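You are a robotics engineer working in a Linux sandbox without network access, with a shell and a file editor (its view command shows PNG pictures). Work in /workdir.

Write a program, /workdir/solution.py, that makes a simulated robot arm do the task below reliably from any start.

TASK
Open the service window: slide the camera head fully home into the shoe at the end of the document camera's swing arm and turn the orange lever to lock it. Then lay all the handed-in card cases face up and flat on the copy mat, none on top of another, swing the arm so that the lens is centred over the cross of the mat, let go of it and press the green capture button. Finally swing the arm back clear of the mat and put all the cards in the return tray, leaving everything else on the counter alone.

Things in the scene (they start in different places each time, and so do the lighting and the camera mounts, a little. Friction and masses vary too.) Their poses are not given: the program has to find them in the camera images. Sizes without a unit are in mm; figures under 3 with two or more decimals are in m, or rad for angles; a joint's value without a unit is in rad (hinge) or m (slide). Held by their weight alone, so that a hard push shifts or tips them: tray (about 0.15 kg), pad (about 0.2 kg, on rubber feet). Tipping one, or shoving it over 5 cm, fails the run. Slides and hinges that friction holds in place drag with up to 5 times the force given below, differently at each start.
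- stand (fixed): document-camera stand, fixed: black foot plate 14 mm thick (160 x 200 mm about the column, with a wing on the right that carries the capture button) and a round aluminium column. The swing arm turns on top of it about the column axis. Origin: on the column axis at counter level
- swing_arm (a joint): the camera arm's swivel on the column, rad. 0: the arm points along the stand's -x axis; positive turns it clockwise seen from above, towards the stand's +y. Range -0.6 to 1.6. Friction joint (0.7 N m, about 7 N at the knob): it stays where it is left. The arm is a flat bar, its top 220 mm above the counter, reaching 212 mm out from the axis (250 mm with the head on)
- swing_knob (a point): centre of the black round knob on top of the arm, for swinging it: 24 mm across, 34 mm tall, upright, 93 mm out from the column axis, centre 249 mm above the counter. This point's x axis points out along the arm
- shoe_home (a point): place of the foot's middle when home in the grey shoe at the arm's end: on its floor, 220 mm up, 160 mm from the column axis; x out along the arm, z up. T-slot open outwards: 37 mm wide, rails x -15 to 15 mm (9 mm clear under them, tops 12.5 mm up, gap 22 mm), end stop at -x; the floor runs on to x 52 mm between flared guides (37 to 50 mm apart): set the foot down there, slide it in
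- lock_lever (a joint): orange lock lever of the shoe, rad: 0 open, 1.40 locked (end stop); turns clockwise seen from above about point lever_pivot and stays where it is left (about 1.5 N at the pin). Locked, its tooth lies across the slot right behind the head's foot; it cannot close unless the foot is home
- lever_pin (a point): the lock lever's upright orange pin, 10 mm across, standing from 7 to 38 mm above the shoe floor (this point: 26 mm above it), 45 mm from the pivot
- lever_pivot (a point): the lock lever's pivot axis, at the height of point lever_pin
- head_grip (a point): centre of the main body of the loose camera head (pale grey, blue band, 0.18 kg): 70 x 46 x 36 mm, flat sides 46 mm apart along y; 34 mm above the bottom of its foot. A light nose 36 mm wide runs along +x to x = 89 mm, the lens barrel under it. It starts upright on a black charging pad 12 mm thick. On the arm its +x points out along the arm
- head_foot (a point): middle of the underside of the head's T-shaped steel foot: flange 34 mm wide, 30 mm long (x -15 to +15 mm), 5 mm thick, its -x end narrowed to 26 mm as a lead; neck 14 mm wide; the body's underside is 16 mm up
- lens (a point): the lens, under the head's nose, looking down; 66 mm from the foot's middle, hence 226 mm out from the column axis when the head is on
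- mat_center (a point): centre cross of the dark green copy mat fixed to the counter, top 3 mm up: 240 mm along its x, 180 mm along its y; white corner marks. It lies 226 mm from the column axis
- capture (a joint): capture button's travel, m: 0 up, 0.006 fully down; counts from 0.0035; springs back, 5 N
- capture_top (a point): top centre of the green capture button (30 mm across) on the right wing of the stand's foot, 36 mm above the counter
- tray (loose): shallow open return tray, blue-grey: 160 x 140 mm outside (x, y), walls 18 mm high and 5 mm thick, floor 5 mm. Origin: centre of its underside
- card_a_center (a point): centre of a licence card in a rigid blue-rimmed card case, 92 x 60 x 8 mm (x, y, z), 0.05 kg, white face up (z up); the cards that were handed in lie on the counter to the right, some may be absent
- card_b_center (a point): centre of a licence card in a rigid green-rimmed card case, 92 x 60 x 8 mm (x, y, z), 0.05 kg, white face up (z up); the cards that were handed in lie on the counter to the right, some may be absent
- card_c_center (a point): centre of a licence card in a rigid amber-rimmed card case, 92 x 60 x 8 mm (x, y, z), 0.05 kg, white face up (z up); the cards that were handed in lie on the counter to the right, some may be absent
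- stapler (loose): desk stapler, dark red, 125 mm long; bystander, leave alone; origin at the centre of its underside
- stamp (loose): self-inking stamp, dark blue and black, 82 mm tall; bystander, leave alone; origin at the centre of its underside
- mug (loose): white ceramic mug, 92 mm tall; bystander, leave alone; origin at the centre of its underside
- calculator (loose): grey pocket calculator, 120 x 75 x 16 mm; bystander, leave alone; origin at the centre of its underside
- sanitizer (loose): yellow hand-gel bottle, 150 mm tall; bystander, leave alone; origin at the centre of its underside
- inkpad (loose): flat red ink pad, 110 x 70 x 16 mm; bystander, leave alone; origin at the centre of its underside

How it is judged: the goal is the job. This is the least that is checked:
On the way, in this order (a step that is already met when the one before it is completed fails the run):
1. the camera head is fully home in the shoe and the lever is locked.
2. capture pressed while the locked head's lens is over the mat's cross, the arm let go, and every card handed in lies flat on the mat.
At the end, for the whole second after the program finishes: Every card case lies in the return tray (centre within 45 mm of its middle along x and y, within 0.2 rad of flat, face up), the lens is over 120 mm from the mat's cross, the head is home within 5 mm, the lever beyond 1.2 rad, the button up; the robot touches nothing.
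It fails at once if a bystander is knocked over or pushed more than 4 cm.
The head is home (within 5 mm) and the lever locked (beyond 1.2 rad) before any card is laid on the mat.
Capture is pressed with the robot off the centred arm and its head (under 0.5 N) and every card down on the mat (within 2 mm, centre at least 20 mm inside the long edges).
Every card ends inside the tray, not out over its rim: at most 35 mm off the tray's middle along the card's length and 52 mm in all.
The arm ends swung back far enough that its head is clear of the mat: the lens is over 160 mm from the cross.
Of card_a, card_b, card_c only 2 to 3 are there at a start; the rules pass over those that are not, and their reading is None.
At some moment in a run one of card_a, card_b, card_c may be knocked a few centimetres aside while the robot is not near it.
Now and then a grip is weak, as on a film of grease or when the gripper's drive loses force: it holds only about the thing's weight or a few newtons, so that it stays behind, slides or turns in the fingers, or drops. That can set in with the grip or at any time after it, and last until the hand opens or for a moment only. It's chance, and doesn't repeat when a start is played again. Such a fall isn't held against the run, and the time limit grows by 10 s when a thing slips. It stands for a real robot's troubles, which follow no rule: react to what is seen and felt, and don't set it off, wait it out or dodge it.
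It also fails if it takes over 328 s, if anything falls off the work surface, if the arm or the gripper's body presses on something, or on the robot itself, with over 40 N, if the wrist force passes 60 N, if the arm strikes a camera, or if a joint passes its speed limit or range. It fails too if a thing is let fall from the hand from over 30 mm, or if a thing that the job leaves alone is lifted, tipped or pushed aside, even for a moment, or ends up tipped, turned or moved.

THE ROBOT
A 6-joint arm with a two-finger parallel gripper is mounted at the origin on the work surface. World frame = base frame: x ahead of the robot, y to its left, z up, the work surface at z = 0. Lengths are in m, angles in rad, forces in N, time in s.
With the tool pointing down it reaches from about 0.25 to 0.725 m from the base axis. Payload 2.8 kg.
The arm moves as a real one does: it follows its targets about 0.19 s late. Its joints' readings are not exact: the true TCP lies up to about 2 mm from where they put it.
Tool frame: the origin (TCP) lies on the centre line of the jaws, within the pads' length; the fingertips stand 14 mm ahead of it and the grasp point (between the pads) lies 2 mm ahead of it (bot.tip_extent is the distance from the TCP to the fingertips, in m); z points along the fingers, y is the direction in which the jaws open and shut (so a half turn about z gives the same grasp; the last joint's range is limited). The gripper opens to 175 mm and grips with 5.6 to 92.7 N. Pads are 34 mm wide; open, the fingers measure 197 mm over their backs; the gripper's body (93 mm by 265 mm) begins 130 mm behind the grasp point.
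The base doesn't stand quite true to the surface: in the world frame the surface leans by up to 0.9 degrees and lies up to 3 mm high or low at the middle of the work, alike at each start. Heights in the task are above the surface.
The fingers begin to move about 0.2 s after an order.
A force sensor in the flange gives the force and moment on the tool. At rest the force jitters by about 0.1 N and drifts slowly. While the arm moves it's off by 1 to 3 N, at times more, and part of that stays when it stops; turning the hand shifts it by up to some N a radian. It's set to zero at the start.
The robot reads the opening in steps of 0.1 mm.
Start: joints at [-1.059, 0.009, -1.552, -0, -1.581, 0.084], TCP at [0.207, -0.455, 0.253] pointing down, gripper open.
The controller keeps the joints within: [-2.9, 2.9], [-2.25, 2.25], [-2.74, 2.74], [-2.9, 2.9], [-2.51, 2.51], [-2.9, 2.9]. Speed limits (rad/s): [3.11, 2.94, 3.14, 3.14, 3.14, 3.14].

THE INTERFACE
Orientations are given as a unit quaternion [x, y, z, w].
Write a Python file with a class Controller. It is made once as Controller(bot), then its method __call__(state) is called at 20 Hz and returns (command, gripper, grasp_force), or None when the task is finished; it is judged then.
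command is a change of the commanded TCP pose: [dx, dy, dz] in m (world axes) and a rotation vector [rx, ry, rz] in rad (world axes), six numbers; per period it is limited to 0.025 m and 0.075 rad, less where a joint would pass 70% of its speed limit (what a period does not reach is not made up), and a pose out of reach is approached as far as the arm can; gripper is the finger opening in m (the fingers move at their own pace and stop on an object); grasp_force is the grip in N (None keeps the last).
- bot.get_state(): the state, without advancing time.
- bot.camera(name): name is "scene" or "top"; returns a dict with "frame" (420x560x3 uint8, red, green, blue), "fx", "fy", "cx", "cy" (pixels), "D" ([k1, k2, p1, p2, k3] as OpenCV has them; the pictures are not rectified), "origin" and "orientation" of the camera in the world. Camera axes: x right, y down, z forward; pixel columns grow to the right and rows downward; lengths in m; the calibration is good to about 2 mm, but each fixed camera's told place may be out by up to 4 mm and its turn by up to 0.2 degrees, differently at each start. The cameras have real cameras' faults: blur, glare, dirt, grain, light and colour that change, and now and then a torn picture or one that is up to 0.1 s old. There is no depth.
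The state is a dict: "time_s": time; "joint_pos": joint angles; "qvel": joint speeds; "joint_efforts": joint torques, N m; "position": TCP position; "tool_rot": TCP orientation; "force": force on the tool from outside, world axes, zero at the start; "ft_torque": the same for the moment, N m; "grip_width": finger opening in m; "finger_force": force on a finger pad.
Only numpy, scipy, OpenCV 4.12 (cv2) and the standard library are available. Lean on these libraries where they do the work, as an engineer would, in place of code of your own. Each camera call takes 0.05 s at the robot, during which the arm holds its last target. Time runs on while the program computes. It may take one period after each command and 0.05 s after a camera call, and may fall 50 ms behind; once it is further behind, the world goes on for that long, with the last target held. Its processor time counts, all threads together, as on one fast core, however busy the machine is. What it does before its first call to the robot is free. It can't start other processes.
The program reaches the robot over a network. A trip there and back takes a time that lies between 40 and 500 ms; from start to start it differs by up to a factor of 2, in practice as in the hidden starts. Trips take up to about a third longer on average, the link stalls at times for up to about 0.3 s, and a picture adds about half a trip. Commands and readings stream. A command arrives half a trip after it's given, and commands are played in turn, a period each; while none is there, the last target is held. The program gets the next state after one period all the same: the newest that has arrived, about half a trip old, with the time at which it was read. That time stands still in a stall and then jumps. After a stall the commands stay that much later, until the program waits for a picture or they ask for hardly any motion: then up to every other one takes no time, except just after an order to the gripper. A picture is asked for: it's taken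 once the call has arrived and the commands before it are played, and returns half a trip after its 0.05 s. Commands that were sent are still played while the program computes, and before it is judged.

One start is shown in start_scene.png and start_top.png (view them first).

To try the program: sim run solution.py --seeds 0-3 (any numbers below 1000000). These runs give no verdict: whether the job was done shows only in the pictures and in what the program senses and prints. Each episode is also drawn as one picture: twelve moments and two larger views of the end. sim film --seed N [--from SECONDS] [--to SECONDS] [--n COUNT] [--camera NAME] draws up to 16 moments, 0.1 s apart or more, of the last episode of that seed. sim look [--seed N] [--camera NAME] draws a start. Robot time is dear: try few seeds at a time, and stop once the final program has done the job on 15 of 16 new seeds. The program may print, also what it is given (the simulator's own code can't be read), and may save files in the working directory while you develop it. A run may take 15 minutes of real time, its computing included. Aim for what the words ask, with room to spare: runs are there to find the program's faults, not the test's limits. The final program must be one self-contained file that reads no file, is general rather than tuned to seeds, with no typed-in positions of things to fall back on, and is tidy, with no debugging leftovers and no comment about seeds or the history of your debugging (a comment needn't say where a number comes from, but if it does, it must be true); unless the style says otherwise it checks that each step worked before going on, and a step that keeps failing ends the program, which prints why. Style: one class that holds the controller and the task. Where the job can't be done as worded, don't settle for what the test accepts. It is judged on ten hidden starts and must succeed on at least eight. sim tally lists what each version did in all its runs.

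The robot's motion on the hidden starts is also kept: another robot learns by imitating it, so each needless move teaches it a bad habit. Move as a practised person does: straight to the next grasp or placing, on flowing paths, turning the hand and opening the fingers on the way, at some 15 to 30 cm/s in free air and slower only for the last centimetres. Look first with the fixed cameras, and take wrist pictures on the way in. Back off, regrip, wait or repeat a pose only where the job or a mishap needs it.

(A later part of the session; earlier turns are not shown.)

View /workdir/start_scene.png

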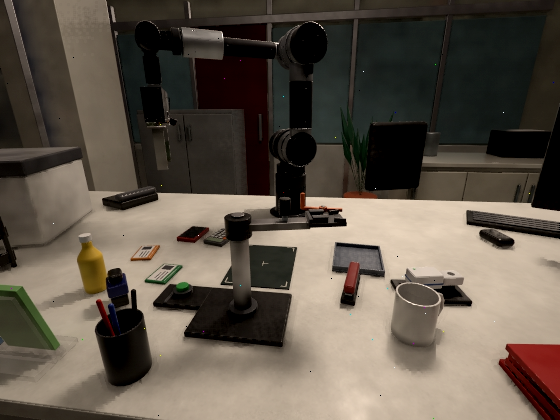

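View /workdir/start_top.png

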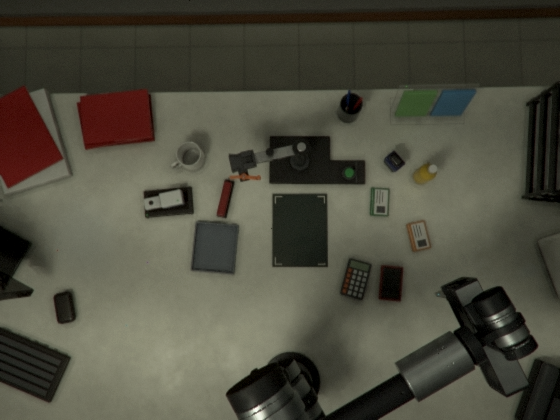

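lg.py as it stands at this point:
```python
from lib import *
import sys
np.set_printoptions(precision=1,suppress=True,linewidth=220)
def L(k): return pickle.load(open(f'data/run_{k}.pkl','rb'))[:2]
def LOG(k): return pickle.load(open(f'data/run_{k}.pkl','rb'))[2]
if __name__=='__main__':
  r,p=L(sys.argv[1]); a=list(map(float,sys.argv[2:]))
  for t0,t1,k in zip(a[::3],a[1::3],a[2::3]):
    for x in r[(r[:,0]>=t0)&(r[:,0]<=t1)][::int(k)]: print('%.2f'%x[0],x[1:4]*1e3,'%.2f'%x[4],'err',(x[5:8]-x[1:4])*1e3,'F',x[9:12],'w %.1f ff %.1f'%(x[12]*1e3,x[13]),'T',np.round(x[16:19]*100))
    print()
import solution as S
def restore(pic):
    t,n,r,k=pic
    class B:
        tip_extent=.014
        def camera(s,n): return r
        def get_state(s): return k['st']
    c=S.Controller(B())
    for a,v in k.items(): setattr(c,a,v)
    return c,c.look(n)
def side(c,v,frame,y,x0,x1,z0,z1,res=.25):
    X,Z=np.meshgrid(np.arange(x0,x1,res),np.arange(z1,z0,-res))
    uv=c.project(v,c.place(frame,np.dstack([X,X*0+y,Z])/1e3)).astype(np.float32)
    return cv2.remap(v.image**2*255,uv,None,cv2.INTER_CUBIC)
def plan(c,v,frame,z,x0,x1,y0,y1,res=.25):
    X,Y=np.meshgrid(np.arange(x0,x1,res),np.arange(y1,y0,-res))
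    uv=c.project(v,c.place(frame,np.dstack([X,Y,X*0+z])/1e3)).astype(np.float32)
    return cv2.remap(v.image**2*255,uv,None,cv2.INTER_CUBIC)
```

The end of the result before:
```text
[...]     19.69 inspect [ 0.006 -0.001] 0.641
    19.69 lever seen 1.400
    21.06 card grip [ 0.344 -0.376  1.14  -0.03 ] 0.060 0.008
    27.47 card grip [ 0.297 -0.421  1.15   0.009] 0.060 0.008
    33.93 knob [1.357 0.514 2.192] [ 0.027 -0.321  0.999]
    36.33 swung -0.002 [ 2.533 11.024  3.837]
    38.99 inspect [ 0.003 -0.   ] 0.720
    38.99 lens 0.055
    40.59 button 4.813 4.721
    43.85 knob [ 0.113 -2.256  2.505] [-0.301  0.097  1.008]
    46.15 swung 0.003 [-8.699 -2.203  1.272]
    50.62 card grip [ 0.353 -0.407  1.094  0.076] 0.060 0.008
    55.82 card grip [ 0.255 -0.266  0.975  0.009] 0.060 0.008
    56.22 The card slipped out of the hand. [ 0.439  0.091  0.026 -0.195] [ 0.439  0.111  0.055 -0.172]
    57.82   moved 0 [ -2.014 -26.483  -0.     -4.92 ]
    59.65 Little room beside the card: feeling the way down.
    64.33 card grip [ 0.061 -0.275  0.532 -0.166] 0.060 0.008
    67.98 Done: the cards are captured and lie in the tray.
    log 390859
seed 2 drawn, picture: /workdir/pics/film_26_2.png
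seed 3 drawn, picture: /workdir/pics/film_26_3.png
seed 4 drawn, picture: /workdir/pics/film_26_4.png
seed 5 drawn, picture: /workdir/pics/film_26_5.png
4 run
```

```bash
cd /workdir; python3 lg.py 404027 8.9 12.2 1 25.2 26.4 1| cut -c1-110; python3 lg.py 389718 30.3 31.5 1 9.8 12.2 2| cut -c1-110;  python3 lg.py 390859 55.6 56.4 1| cut -c1-110
```

```text
8.91 [627.  161.9 279. ] 1.81 err [ 2.1 -8.9 -8. ] F [-1.4 -2.5 -1.8] w 46.0 ff 19.9 T [-13.  -8.   2.]
8.96 [627.3 158.9 278.4] 1.82 err [ 1.8 -5.9 -7.4] F [-1.5 -2.4 -1.5] w 46.0 ff 19.9 T [-14.   5.   3.]
9.01 [627.5 156.8 277.1] 1.82 err [ 1.6 -3.9 -6.1] F [-1.6 -2.3 -2. ] w 46.0 ff 19.9 T [-12.   2.   2.]
9.06 [627.9 155.6 275.6] 1.83 err [ 1.2 -2.6 -4.6] F [-1.9 -1.4 -2.1] w 46.0 ff 19.9 T [-7.  1.  2.]
9.11 [628.5 153.9 272.2] 1.83 err [ 0.5 -0.9 -2.4] F [-2.4 -1.7 -1.8] w 46.0 ff 19.9 T [-6.  1.  2.]
9.32 [628.7 153.8 272. ] 1.83 err [ 0.4 -0.8 -4.3] F [-2.2 -1.9 -1.5] w 46.0 ff 13.1 T [-3.  1.  3.]
9.37 [628.8 153.7 271.9] 1.83 err [ 0.3 -0.6 -6.6] F [-2.3 -1.5 -1.8] w 46.0 ff 20.0 T [-3. -1.  1.]
9.42 [628.9 153.6 271.8] 1.83 err [ 0.2 -0.5 -8.3] F [-2.5 -1.6 -1.6] w 46.0 ff 20.0 T [-4.  1.  2.]
9.47 [629.  153.4 271.3] 1.83 err [ 0.  -0.4 -9.4] F [-2.4 -1.7 -1.1] w 46.0 ff 20.0 T [-4.  1.  2.]
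9.52 [629.1 153.4 270.4] 1.83 err [-0.1 -0.3 -9.5] F [-2.  -1.8 -1. ] w 46.0 ff 20.0 T [-3.  1.  2.]
9.57 [629.2 153.3 269. ] 1.83 err [-0.1 -0.3 -9. ] F [-1.7 -2.2 -0.9] w 46.0 ff 20.0 T [-4.  1.  2.]
9.62 [629.1 153.3 267.3] 1.83 err [-0.  -0.2 -7.6] F [-2.1 -2.  -1.3] w 46.0 ff 20.0 T [-4.  1.  2.]
9.67 [629.  153.2 265.5] 1.83 err [ 0.1 -0.1 -6.2] F [-1.8 -2.  -1.5] w 46.0 ff 20.0 T [-4.  2.  2.]
9.72 [628.9 153.2 263.9] 1.83 err [ 0.2 -0.1 -5. ] F [-1.9 -2.  -1.6] w 46.0 ff 20.0 T [-4.  2.  2.]
9.77 [628.9 153.1 262.7] 1.83 err [ 0.2 -0.1 -4. ] F [-1.7 -1.8 -1.4] w 46.0 ff 20.0 T [-4.  1.  2.]
9.82 [628.9 153.  261.7] 1.83 err [ 0.2  0.1 -3.4] F [-1.6 -1.8 -1.8] w 46.0 ff 20.0 T [-4.  1.  2.]
9.87 [629.  152.9 261.1] 1.83 err [ 0.1  0.1 -3.1] F [-2.1 -1.7 -1.8] w 46.0 ff 20.0 T [-5.  1.  2.]
9.92 [629.1 152.9 260.6] 1.83 err [ 0.   0.2 -3. ] F [-2.  -1.8 -1.6] w 46.0 ff 20.0 T [-3.  2.  2.]
9.96 [629.1 152.9 260.2] 1.83 err [-0.   0.2 -3. ] F [-2.1 -1.9 -1.6] w 46.0 ff 20.0 T [-4.  1.  2.]
10.02 [629.2 152.9 259.8] 1.83 err [-0.1  0.2  1.5] F [-2.2 -1.2  2.2] w 46.0 ff 20.0 T [ 4. 18.  3.]
10.07 [629.1 152.9 259.7] 1.83 err [-0.1  0.2  1.5] F [-2.9 -1.1  3.7] w 46.0 ff 20.0 T [10. 36.  1.]
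10.12 [629.1 152.9 259.7] 1.83 err [-0.1  0.2  1.6] F [-3.5 -1.4  5.6] w 46.0 ff 20.0 T [ 9. 47.  2.]
10.17 [629.1 152.9 259.7] 1.83 err [ 0.1 -0.4  1.6] F [-2.9 -1.4  4.1] w 46.0 ff 20.0 T [10. 38.  2.]
10.22 [629.1 152.9 259.7] 1.83 err [ 0.3 -1.2  1.5] F [-3.1 -1.4  4.3] w 46.0 ff 20.0 T [ 9. 37.  2.]
10.27 [629.2 152.9 259.8] 1.83 err [ 0.5 -2.3  1.5] F [-2.4 -1.9  0.9] w 46.0 ff 20.0 T [-1. 17.  2.]
10.32 [629.4 153.  260.1] 1.83 err [ 0.7 -4.   1.1] F [-2.3 -1.7 -1.8] w 46.0 ff 20.0 T [-1.  4.  2.]
10.37 [629.8 152.9 260.6] 1.83 err [ 1.  -6.1  0.5] F [-2.5 -1.3 -2.3] w 46.0 ff 20.0 T [-1.  1.  2.]
10.42 [629.8 152.5 261.3] 1.83 err [ 1.5 -7.8 -0.2] F [-2.7 -1.7 -2.2] w 46.0 ff 20.0 T [-1.  4.  3.]
10.47 [629.9 151.8 261.8] 1.83 err [ 2.  -9.3 -0.8] F [-2.7 -1.3 -2.1] w 46.0 ff 20.0 T [-1.  4.  2.]
10.52 [630.1 150.8 262.2] 1.83 err [  2.4 -10.5  -1.2] F [-2.5 -1.3 -1.9] w 46.0 ff 20.0 T [0. 4. 2.]
10.57 [630.4 149.4 262.5] 1.83 err [  2.6 -11.3  -1.6] F [-2.3 -0.6 -2.3] w 46.0 ff 20.0 T [4. 5. 1.]
10.62 [630.9 147.6 262.7] 1.83 err [  2.8 -11.7  -1.8] F [-2.4 -1.9 -2.3] w 46.0 ff 20.0 T [-2.  4.  1.]
10.67 [631.3 145.7 262.7] 1.83 err [  2.9 -11.9  -1.8] F [-2.1 -1.6 -2.2] w 46.0 ff 20.0 T [-2.  3.  1.]
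10.72 [631.8 143.6 262.5] 1.83 err [  3.  -12.   -1.7] F [-1.6 -1.6 -2.6] w 46.0 ff 20.0 T [-3.  3.  1.]
10.77 [632.4 141.5 262.2] 1.83 err [  3.  -12.   -1.4] F [-2.1 -1.4 -2.3] w 46.0 ff 20.0 T [-3.  1.  2.]
10.82 [632.9 139.3 262. ] 1.83 err [  3.1 -12.1  -1.2] F [-2.1 -1.1 -1.7] w 46.0 ff 20.0 T [-4.  2.  2.]
10.87 [633.4 137.1 261.8] 1.83 err [  3.1 -12.1  -1.1] F [-2.  -1.5 -2.3] w 46.0 ff 20.0 T [-3.  2.  2.]
10.92 [634.  135.  261.6] 1.83 err [  3.1 -12.1  -1. ] F [-2.3 -1.8 -2. ] w 46.0 ff 20.0 T [-4.  2.  2.]
10.97 [634.5 132.8 261.5] 1.83 err [  3.2 -12.1  -0.9] F [-2.  -1.3 -2.2] w 46.0 ff 20.0 T [-3.  2.  2.]
11.02 [635.1 130.7 261.5] 1.83 err [  3.2 -12.2  -0.9] F [-1.8 -1.5 -2. ] w 46.0 ff 20.0 T [-2.  2.  1.]
11.07 [635.7 128.6 261.4] 1.83 err [  3.2 -12.2  -0.9] F [-2.  -1.2 -2.4] w 46.0 ff 20.0 T [-3.  2.  1.]
11.08 [635.9 127.9 261.4] 1.83 err [  3.6 -13.7  -1. ] F [-1.8 -0.9 -2.6] w 46.0 ff 20.0 T [-4.  2.  1.]
11.08 [635.9 127.9 261.4] 1.83 err [  4.1 -15.5  -1. ] F [-1.8 -0.9 -2.6] w 46.0 ff 20.0 T [-4.  2.  1.]
11.22 [637.4 122.2 261.3] 1.83 err [  2.9 -11.3  -0.9] F [-2.1 -1.9 -1.8] w 46.0 ff 20.0 T [-9.  0.  2.]
11.27 [637.8 120.6 261.2] 1.83 err [  2.8 -10.7  -0.9] F [-2.4 -1.7 -2.6] w 46.0 ff 20.0 T [-6.  1.  2.]
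11.32 [638.1 119.2 261.2] 1.83 err [  2.7 -10.1  -0.9] F [-2.7 -1.5 -2.5] w 46.0 ff 20.0 T [-4.  3.  1.]
11.37 [638.5 117.8 261.1] 1.83 err [ 2.4 -9.3 -0.9] F [-2.  -0.9 -1.7] w 46.0 ff 20.0 T [-1.  2.  2.]
11.42 [638.9 116.2 261.1] 1.83 err [ 2.2 -8.3 -1. ] F [-2.  -1.4 -2.1] w 46.0 ff 20.0 T [-2.  2.  2.]
11.47 [639.4 114.6 261.1] 1.83 err [ 1.9 -7.3 -1. ] F [-2.5 -1.2 -2.4] w 46.0 ff 20.0 T [-4.  2.  3.]
11.52 [639.8 113.  261. ] 1.83 err [ 1.6 -6.2 -1. ] F [-1.9 -1.3 -2.3] w 46.0 ff 20.0 T [-5.  1.  2.]
11.57 [640.2 111.6 260.9] 1.83 err [ 1.4 -5.4 -0.9] F [-2.5 -1.2 -2. ] w 46.0 ff 20.0 T [-6.  1.  2.]
11.62 [640.5 110.4 260.9] 1.83 err [ 1.2 -4.8 -0.9] F [-2.  -1.7 -2. ] w 46.0 ff 20.0 T [-5.  1.  2.]
11.67 [640.7 109.4 260.8] 1.83 err [ 1.1 -4.4 -0.9] F [-1.9 -1.5 -2.3] w 46.0 ff 20.0 T [-4.  2.  2.]
11.72 [640.9 108.7 260.8] 1.83 err [ 1.1 -4.2 -0.9] F [-2.3 -1.2 -2.2] w 46.0 ff 20.0 T [-4.  2.  2.]
11.77 [641.1 108.  260.8] 1.83 err [ 1.1 -4.1 -0.9] F [-2.2 -1.8 -2.1] w 46.0 ff 20.0 T [-5.  2.  2.]
11.82 [641.3 107.4 260.7] 1.83 err [ 1.1 -4.1 -1. ] F [-2.3 -1.6 -2.6] w 46.0 ff 20.0 T [-4.  2.  2.]
11.87 [641.4 106.8 260.7] 1.83 err [ 1.1 -4.1 -1. ] F [-1.8 -1.5 -2.4] w 46.0 ff 20.0 T [-3.  3.  2.]
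11.92 [641.5 106.3 260.7] 1.83 err [ 1.1 -4.2 -1. ] F [-2.8  2.2 -0.9] w 46.0 ff 20.0 T [109.  37.   4.]
11.97 [641.6 106.1 260.7] 1.83 err [ 0.  0. -1.] F [-4.6  7.3 -0.9] w 46.0 ff 20.0 T [261.  83.   7.]
12.02 [641.6 106.  260.6] 1.83 err [-0.1  0.2 -0.9] F [-6.  10.7 -0. ] w 46.0 ff 20.0 T [278.  95.   8.]

25.21 [ 566.9 -283.1   17.9] -0.33 err [-0.2  0.2 -2.4] F [-1.   0.2 -0.1] w 80.0 ff 0.0 T [0. 1. 0.]
25.38 [ 566.9 -283.1   17.4] -0.33 err [-0.2  0.3 -1.9] F [-0.6  0.3 -0.2] w 80.0 ff 0.0 T [ 1.  1. -1.]
25.44 [ 567.  -283.2   17. ] -0.33 err [-0.3  0.3 -1.5] F [-0.9  0.4 -0. ] w 78.2 ff 0.0 T [ 1.  1. -1.]
25.49 [ 567.  -283.2   16.8] -0.33 err [-0.3  0.3 -1.3] F [-0.8  0.1 -0.2] w 69.8 ff 0.0 T [0. 1. 0.]
25.54 [ 567.  -283.2   16.7] -0.33 err [-0.3  0.3 -1.2] F [-0.9  0.7  1.7] w 59.7 ff 19.4 T [ 3.  2. -3.]
25.59 [ 567.  -283.2   16.7] -0.33 err [-0.3  0.4  0.2] F [-1.2  0.7  2.2] w 59.7 ff 20.0 T [ 9.  5. -2.]
25.64 [ 567.  -283.2   16.7] -0.33 err [-0.3  0.4  2.7] F [-1.   0.7  2. ] w 59.7 ff 20.0 T [ 9.  6. -2.]
25.69 [ 567.  -283.2   16.7] -0.33 err [-0.3  0.4  7.5] F [-0.9  0.5  2.3] w 59.7 ff 20.0 T [10.  6. -1.]
25.74 [ 567.  -283.2   16.7] -0.33 err [-0.3  0.4 14.2] F [-0.9  0.5  0.8] w 59.7 ff 14.9 T [ 1. -3.  1.]
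25.79 [ 567.  -283.2   16.7] -0.33 err [-0.8  0.9 20.3] F [-0.9  0.4  0.2] w 60.0 ff 2.6 T [1. 1. 0.]
25.84 [ 567.  -283.2   16.6] -0.33 err [-2.9  3.3 25.1] F [-0.9  0.5 -0.3] w 60.0 ff 1.2 T [2. 0. 1.]
25.89 [ 566.2 -282.9   16.9] -0.33 err [-5.7  7.2 28.8] F [-0.7  0.3 -1.5] w 60.0 ff 1.1 T [-3. -5.  0.]
25.94 [ 564.7 -282.3   19.1] -0.33 err [-9.5 12.6 29.9] F [-1.1 -0.1 -3.1] w 60.0 ff 1.1 T [1. 7. 0.]
25.99 [ 564.2 -282.    23.5] -0.33 err [-15.6  20.   28.2] F [-1.2  0.5 -2.8] w 55.3 ff 0.0 T [ 0.  1. -0.]
26.04 [ 563.9 -281.9   29.2] -0.33 err [-21.7  27.2  24.2] F [-1.   0.  -2.6] w 32.9 ff 0.0 T [ 1.  3. -0.]
26.09 [ 563.6 -281.7   35.9] -0.33 err [-26.5  32.8  18.6] F [-0.1  0.3 -1.5] w 12.2 ff 0.0 T [-12. -12.   0.]
26.14 [ 561.9 -279.7   41.8] -0.32 err [-28.3  34.9  13.3] F [ 0.9 -1.2  0.3] w 4.2 ff 0.0 T [-17. -13.  -0.]
26.19 [ 558.2 -275.5   46.3] -0.32 err [-26.3  32.7   9.1] F [ 0.2 -0.9  0.1] w 1.4 ff 0.0 T [-12.  -7.   0.]
26.24 [ 553.2 -269.8   49.7] -0.31 err [-21.4  27.    5.7] F [-0.7  0.   0.3] w 0.5 ff 0.0 T [-4. -3. -1.]
26.29 [ 547.7 -263.6   52.4] -0.31 err [-17.2  21.4   3.2] F [-0.4  0.5 -0.3] w 4.6 ff 0.0 T [ 4.  5. -1.]
26.34 [ 542.6 -257.8   54.6] -0.30 err [-14.3  16.6   1.5] F [-0.8 -0.  -0.3] w 14.3 ff 0.0 T [9. 9. 0.]
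26.39 [ 538.4 -253.1   56.3] -0.29 err [-14.7  13.9   0.7] F [-0.4  0.5 -0.4] w 25.8 ff 0.0 T [12. 10. -0.]

30.46 [ 482.2 -419.    17.4] -0.07 err [-0.3  0.3 -1.9] F [-0.5  1.3  0.1] w 80.0 ff 0.0 T [-2.  0. -0.]
30.51 [ 482.2 -419.1   17. ] -0.07 err [-0.3  0.4 -1.5] F [-0.5  1.3  0. ] w 78.2 ff 0.0 T [-3. -0. -1.]
30.56 [ 482.2 -419.1   16.8] -0.07 err [-0.3  0.4 -1.3] F [-0.1  1.2  0.2] w 69.8 ff 0.0 T [-2. -0. -1.]
30.61 [ 482.2 -419.2   16.7] -0.07 err [-0.3  0.4 -1.2] F [0.  2.3 1.8] w 59.7 ff 19.3 T [14. -6. -1.]
30.63 [ 482.2 -419.2   16.7] -0.07 err [-0.3  0.4  0.2] F [-0.7  1.8  2.5] w 59.7 ff 20.0 T [11.  1. -2.]
30.63 [ 482.2 -419.2   16.7] -0.07 err [-0.3  0.4  2.7] F [-0.7  1.8  2.5] w 59.7 ff 20.0 T [11.  1. -2.]
30.63 [ 482.2 -419.2   16.7] -0.07 err [-0.3  0.4  7.6] F [-0.7  1.8  2.5] w 59.7 ff 20.0 T [11.  1. -2.]
30.63 [ 482.2 -419.2   16.7] -0.07 err [-0.3  0.4 14.3] F [-0.7  1.8  2.5] w 59.7 ff 20.0 T [11.  1. -2.]
30.63 [ 482.2 -419.2   16.7] -0.07 err [-0.2  1.2 20.4] F [-0.7  1.8  2.5] w 59.7 ff 20.0 T [11.  1. -2.]
30.91 [ 482.2 -419.2   16.3] -0.07 err [ 0.1  4.5 25.5] F [-0.1  0.9  0.6] w 60.0 ff 3.3 T [-6. -1. -1.]
30.96 [ 482.1 -419.1   16.1] -0.07 err [ 0.8 10.2 29.7] F [-0.4  1.   0.7] w 60.0 ff 3.2 T [-6. -3. -1.]
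31.01 [ 482.1 -419.1   16. ] -0.07 err [ 1.7 18.4 33. ] F [-0.3  1.3  0.4] w 60.0 ff 3.2 T [-3. -1. -1.]
31.05 [ 482.1 -419.1   16. ] -0.07 err [ 2.8 28.8 35.7] F [-0.3  1.   0.2] w 60.0 ff 3.2 T [-3.  0. -0.]
31.11 [ 482.1 -419.1   16.1] -0.07 err [ 4.1 41.1 37.7] F [0.5 0.5 0.1] w 60.0 ff 3.2 T [-9. -9. -1.]
31.16 [ 481.2 -418.4   16.5] -0.07 err [ 6.5 53.9 38.7] F [ 0.2  1.1 -2. ] w 60.0 ff 3.2 T [-4. -3. -1.]
31.21 [ 480.  -417.5   19. ] -0.07 err [ 9.  66.7 37.1] F [-0.3  1.1 -2. ] w 59.9 ff 3.2 T [ 3.  3. -0.]
31.26 [ 479.8 -417.4   23.7] -0.07 err [10.7 80.1 32.9] F [ 0.5  1.4 -1.8] w 48.7 ff 0.0 T [-1. -1. -0.]
31.31 [ 480.1 -417.4   29.6] -0.07 err [11.6 91.1 27.2] F [ 0.1 -0.7  0. ] w 23.4 ff 0.0 T [-11.  -1.  -2.]
31.36 [ 480.7 -416.4   35.8] -0.07 err [11.8 98.3 21.2] F [-1.1 -0.8 -0.7] w 8.1 ff 0.0 T [-15.   7.  -1.]
31.41 [ 482.3 -413.4   42. ] -0.07 err [ 10.8 100.7  15.1] F [-0.5 -1.7  1.5] w 2.9 ff 0.0 T [-26.  -0.  -0.]
31.46 [ 483.8 -407.3   46.7] -0.07 err [ 9.6 97.3 10.3] F [ 0.2 -1.9  0.7] w 1.0 ff 0.0 T [-23.  -0.  -1.]

9.83 [630.4 137.1 256.6] 1.93 err [-0.2  0.8 -2.7] F [-2.7  1.3 -1. ] w 46.0 ff 20.0 T [-2. -3.  3.]
9.93 [630.5 137.1 256.1] 1.93 err [-0.2  0.8 -3. ] F [-2.8  1.1 -1.3] w 46.0 ff 20.0 T [-2. -3.  3.]
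10.03 [630.5 137.1 255.9] 1.93 err [-0.2  0.7  1.5] F [-3.6  1.3  3.4] w 46.0 ff 20.0 T [-0. 12.  3.]
10.13 [630.6 137.  255.8] 1.93 err [-0.2  0.2  1.6] F [-3.9  1.5  7.3] w 46.0 ff 20.0 T [11. 26.  3.]
10.23 [630.6 137.  255.8] 1.93 err [ 0.5 -1.7  1.5] F [-3.6  1.4  5. ] w 46.0 ff 20.0 T [ 8. 15.  3.]
10.33 [630.8 137.1 256. ] 1.93 err [ 1.7 -5.4  1.2] F [-2.8  1.2 -1.9] w 46.0 ff 20.0 T [-1.  0.  4.]
10.43 [631.  137.1 257.4] 1.94 err [ 3.2 -9.6 -0.3] F [-2.8  1.1 -1.4] w 46.0 ff 20.0 T [-2. -1.  3.]
10.53 [631.4 136.3 258.8] 1.94 err [  4.3 -13.   -1.8] F [-3.1  2.1 -1.7] w 46.0 ff 20.0 T [5. 1. 2.]
10.62 [632.7 133.  258.9] 1.94 err [  4.7 -13.9  -2.1] F [-2.6  2.  -1.6] w 46.0 ff 20.0 T [ 1. -1.  3.]
10.72 [633.9 128.5 258.2] 1.94 err [  5.  -13.5  -1.5] F [-4.1  2.5 -1.6] w 46.0 ff 20.0 T [ 3. 47.  3.]
10.82 [635.2 123.8 257.6] 1.94 err [  5.4 -13.1  -1. ] F [-5.   0.9 -1.6] w 46.0 ff 20.0 T [-15.  58.   2.]
10.93 [636.9 119.3 257.3] 1.94 err [  5.3 -12.8  -0.9] F [-4.9  0.8 -1.2] w 46.0 ff 20.0 T [-15.  66.   3.]
11.03 [638.5 115.1 257.2] 1.94 err [  5.3 -12.8  -1. ] F [-5.7  1.  -1.1] w 46.0 ff 20.0 T [-18.  79.   4.]
11.13 [640.  110.5 257. ] 1.94 err [  5.2 -12.1  -0.9] F [-6.8  1.2 -1.4] w 46.0 ff 20.0 T [-25. 115.   2.]
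11.22 [641.5 106.7 256.8] 1.94 err [  4.6 -10.6  -0.9] F [-7.2  0.6 -1.1] w 46.0 ff 20.0 T [-27. 134.   3.]
11.33 [643.2 102.2 256.7] 1.94 err [ 3.2 -7.6 -0.9] F [-8.5  0.4 -1.8] w 46.0 ff 20.0 T [-33. 153.   4.]
11.43 [644.5  98.7 256.5] 1.94 err [ 2.2 -5.1 -0.8] F [-7.7  1.  -1.2] w 46.0 ff 20.0 T [-33. 146.   7.]
11.53 [645.4  96.3 256.4] 1.93 err [ 1.6 -3.9 -0.9] F [-7.2  0.6 -1.9] w 46.0 ff 20.0 T [-31. 135.   8.]
11.63 [646.   94.6 256.3] 1.94 err [ 1.4 -3.3 -1. ] F [-6.3  1.3 -1.9] w 46.0 ff 20.0 T [-22.  96.   8.]
11.73 [646.4  93.4 256.4] 1.94 err [ 1.4 -3.2 -1.2] F [-4.8  1.3 -1.5] w 46.0 ff 20.0 T [-15.  62.   6.]
11.83 [646.7  92.3 256.3] 1.94 err [ 1.5 -3.3 -1.3] F [-3.5  1.3 -1.2] w 46.0 ff 20.0 T [-7. 27.  5.]
11.93 [647.1  91.2 256.2] 1.94 err [ 1.5 -3.2 -1.3] F [-2.6  1.8 -1.1] w 46.0 ff 20.0 T [-3. -0.  4.]
12.03 [647.4  90.6 256. ] 1.94 err [ 0.   0.  -1.2] F [-7.5  9.7  0.3] w 46.0 ff 20.0 T [245. 141.  13.]

55.62 [441.2  92.   19.9] -0.20 err [-0.   0.3 -1.4] F [-1.6 -2.   0.3] w 80.0 ff 0.0 T [-10.   9.   9.]
55.67 [441.3  92.   19.7] -0.20 err [-0.1  0.3 -1.2] F [-1.7 -2.   0.5] w 77.2 ff 0.0 T [-10.  11.   9.]
55.72 [441.4  92.   19.5] -0.20 err [-0.2  0.3 -1. ] F [-1.5 -1.8  0.6] w 68.0 ff 0.0 T [-10.  10.   9.]
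55.77 [441.4  92.   19.5] -0.20 err [-0.2  0.3 -1. ] F [-1.6 -1.9  1.6] w 59.7 ff 20.0 T [-13.  16.  10.]
55.82 [441.4  92.   19.5] -0.20 err [-0.3  0.3  0.4] F [-2.2 -2.1  2.3] w 59.7 ff 19.9 T [-11.  21.   9.]
55.87 [441.4  92.   19.5] -0.19 err [-0.3  0.3  3. ] F [-2.3 -1.9  2.5] w 59.7 ff 19.9 T [-13.  26.   9.]
55.92 [441.4  92.1  19.5] -0.19 err [-0.3  0.3  8. ] F [-2.1 -1.9  2.5] w 59.7 ff 19.9 T [-17.  24.   9.]
55.97 [441.5  92.1  19.5] -0.19 err [-0.4  0.2 14.9] F [-1.6 -1.9  1. ] w 59.9 ff 6.6 T [-9. 11.  9.]
56.02 [441.5  92.1  19.4] -0.19 err [-0.4  1.1 21.8] F [-1.9 -1.6  0.5] w 60.0 ff 4.1 T [-8. 10.  9.]
56.07 [441.5  92.1  19.4] -0.20 err [-0.8  4.5 27.3] F [-1.4 -2.   0.6] w 60.0 ff 3.9 T [-7. 10.  9.]
56.12 [440.6  91.8  19.8] -0.20 err [-0.5 10.8 31.8] F [-1.2 -2.4 -1.6] w 60.0 ff 3.8 T [-10.   4.  10.]
56.17 [438.9  91.3  22. ] -0.20 err [ 0.4 19.5 33.5] F [-2.2 -2.2 -2.2] w 59.9 ff 3.8 T [-13.  16.   9.]
56.22 [438.5  91.2  26.5] -0.19 err [-0.2 29.7 31.9] F [-2.6 -1.1 -0.9] w 47.3 ff 0.0 T [-9. 14.  8.]
56.27 [439.4  91.7  32.6] -0.19 err [-2.  38.8 27.7] F [-1.5 -3.  -0.3] w 22.1 ff 0.0 T [-25.   8.   9.]
56.32 [440.5  93.5  39.1] -0.19 err [-3.9 44.7 22.3] F [-1.6 -3.5 -0.1] w 7.7 ff 0.0 T [-31.   7.  10.]
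56.32 [440.5  93.5  39.1] -0.19 err [-4.4 50.  22.9] F [-1.6 -3.5 -0.1] w 7.7 ff 0.0 T [-31.   7.  10.]
```

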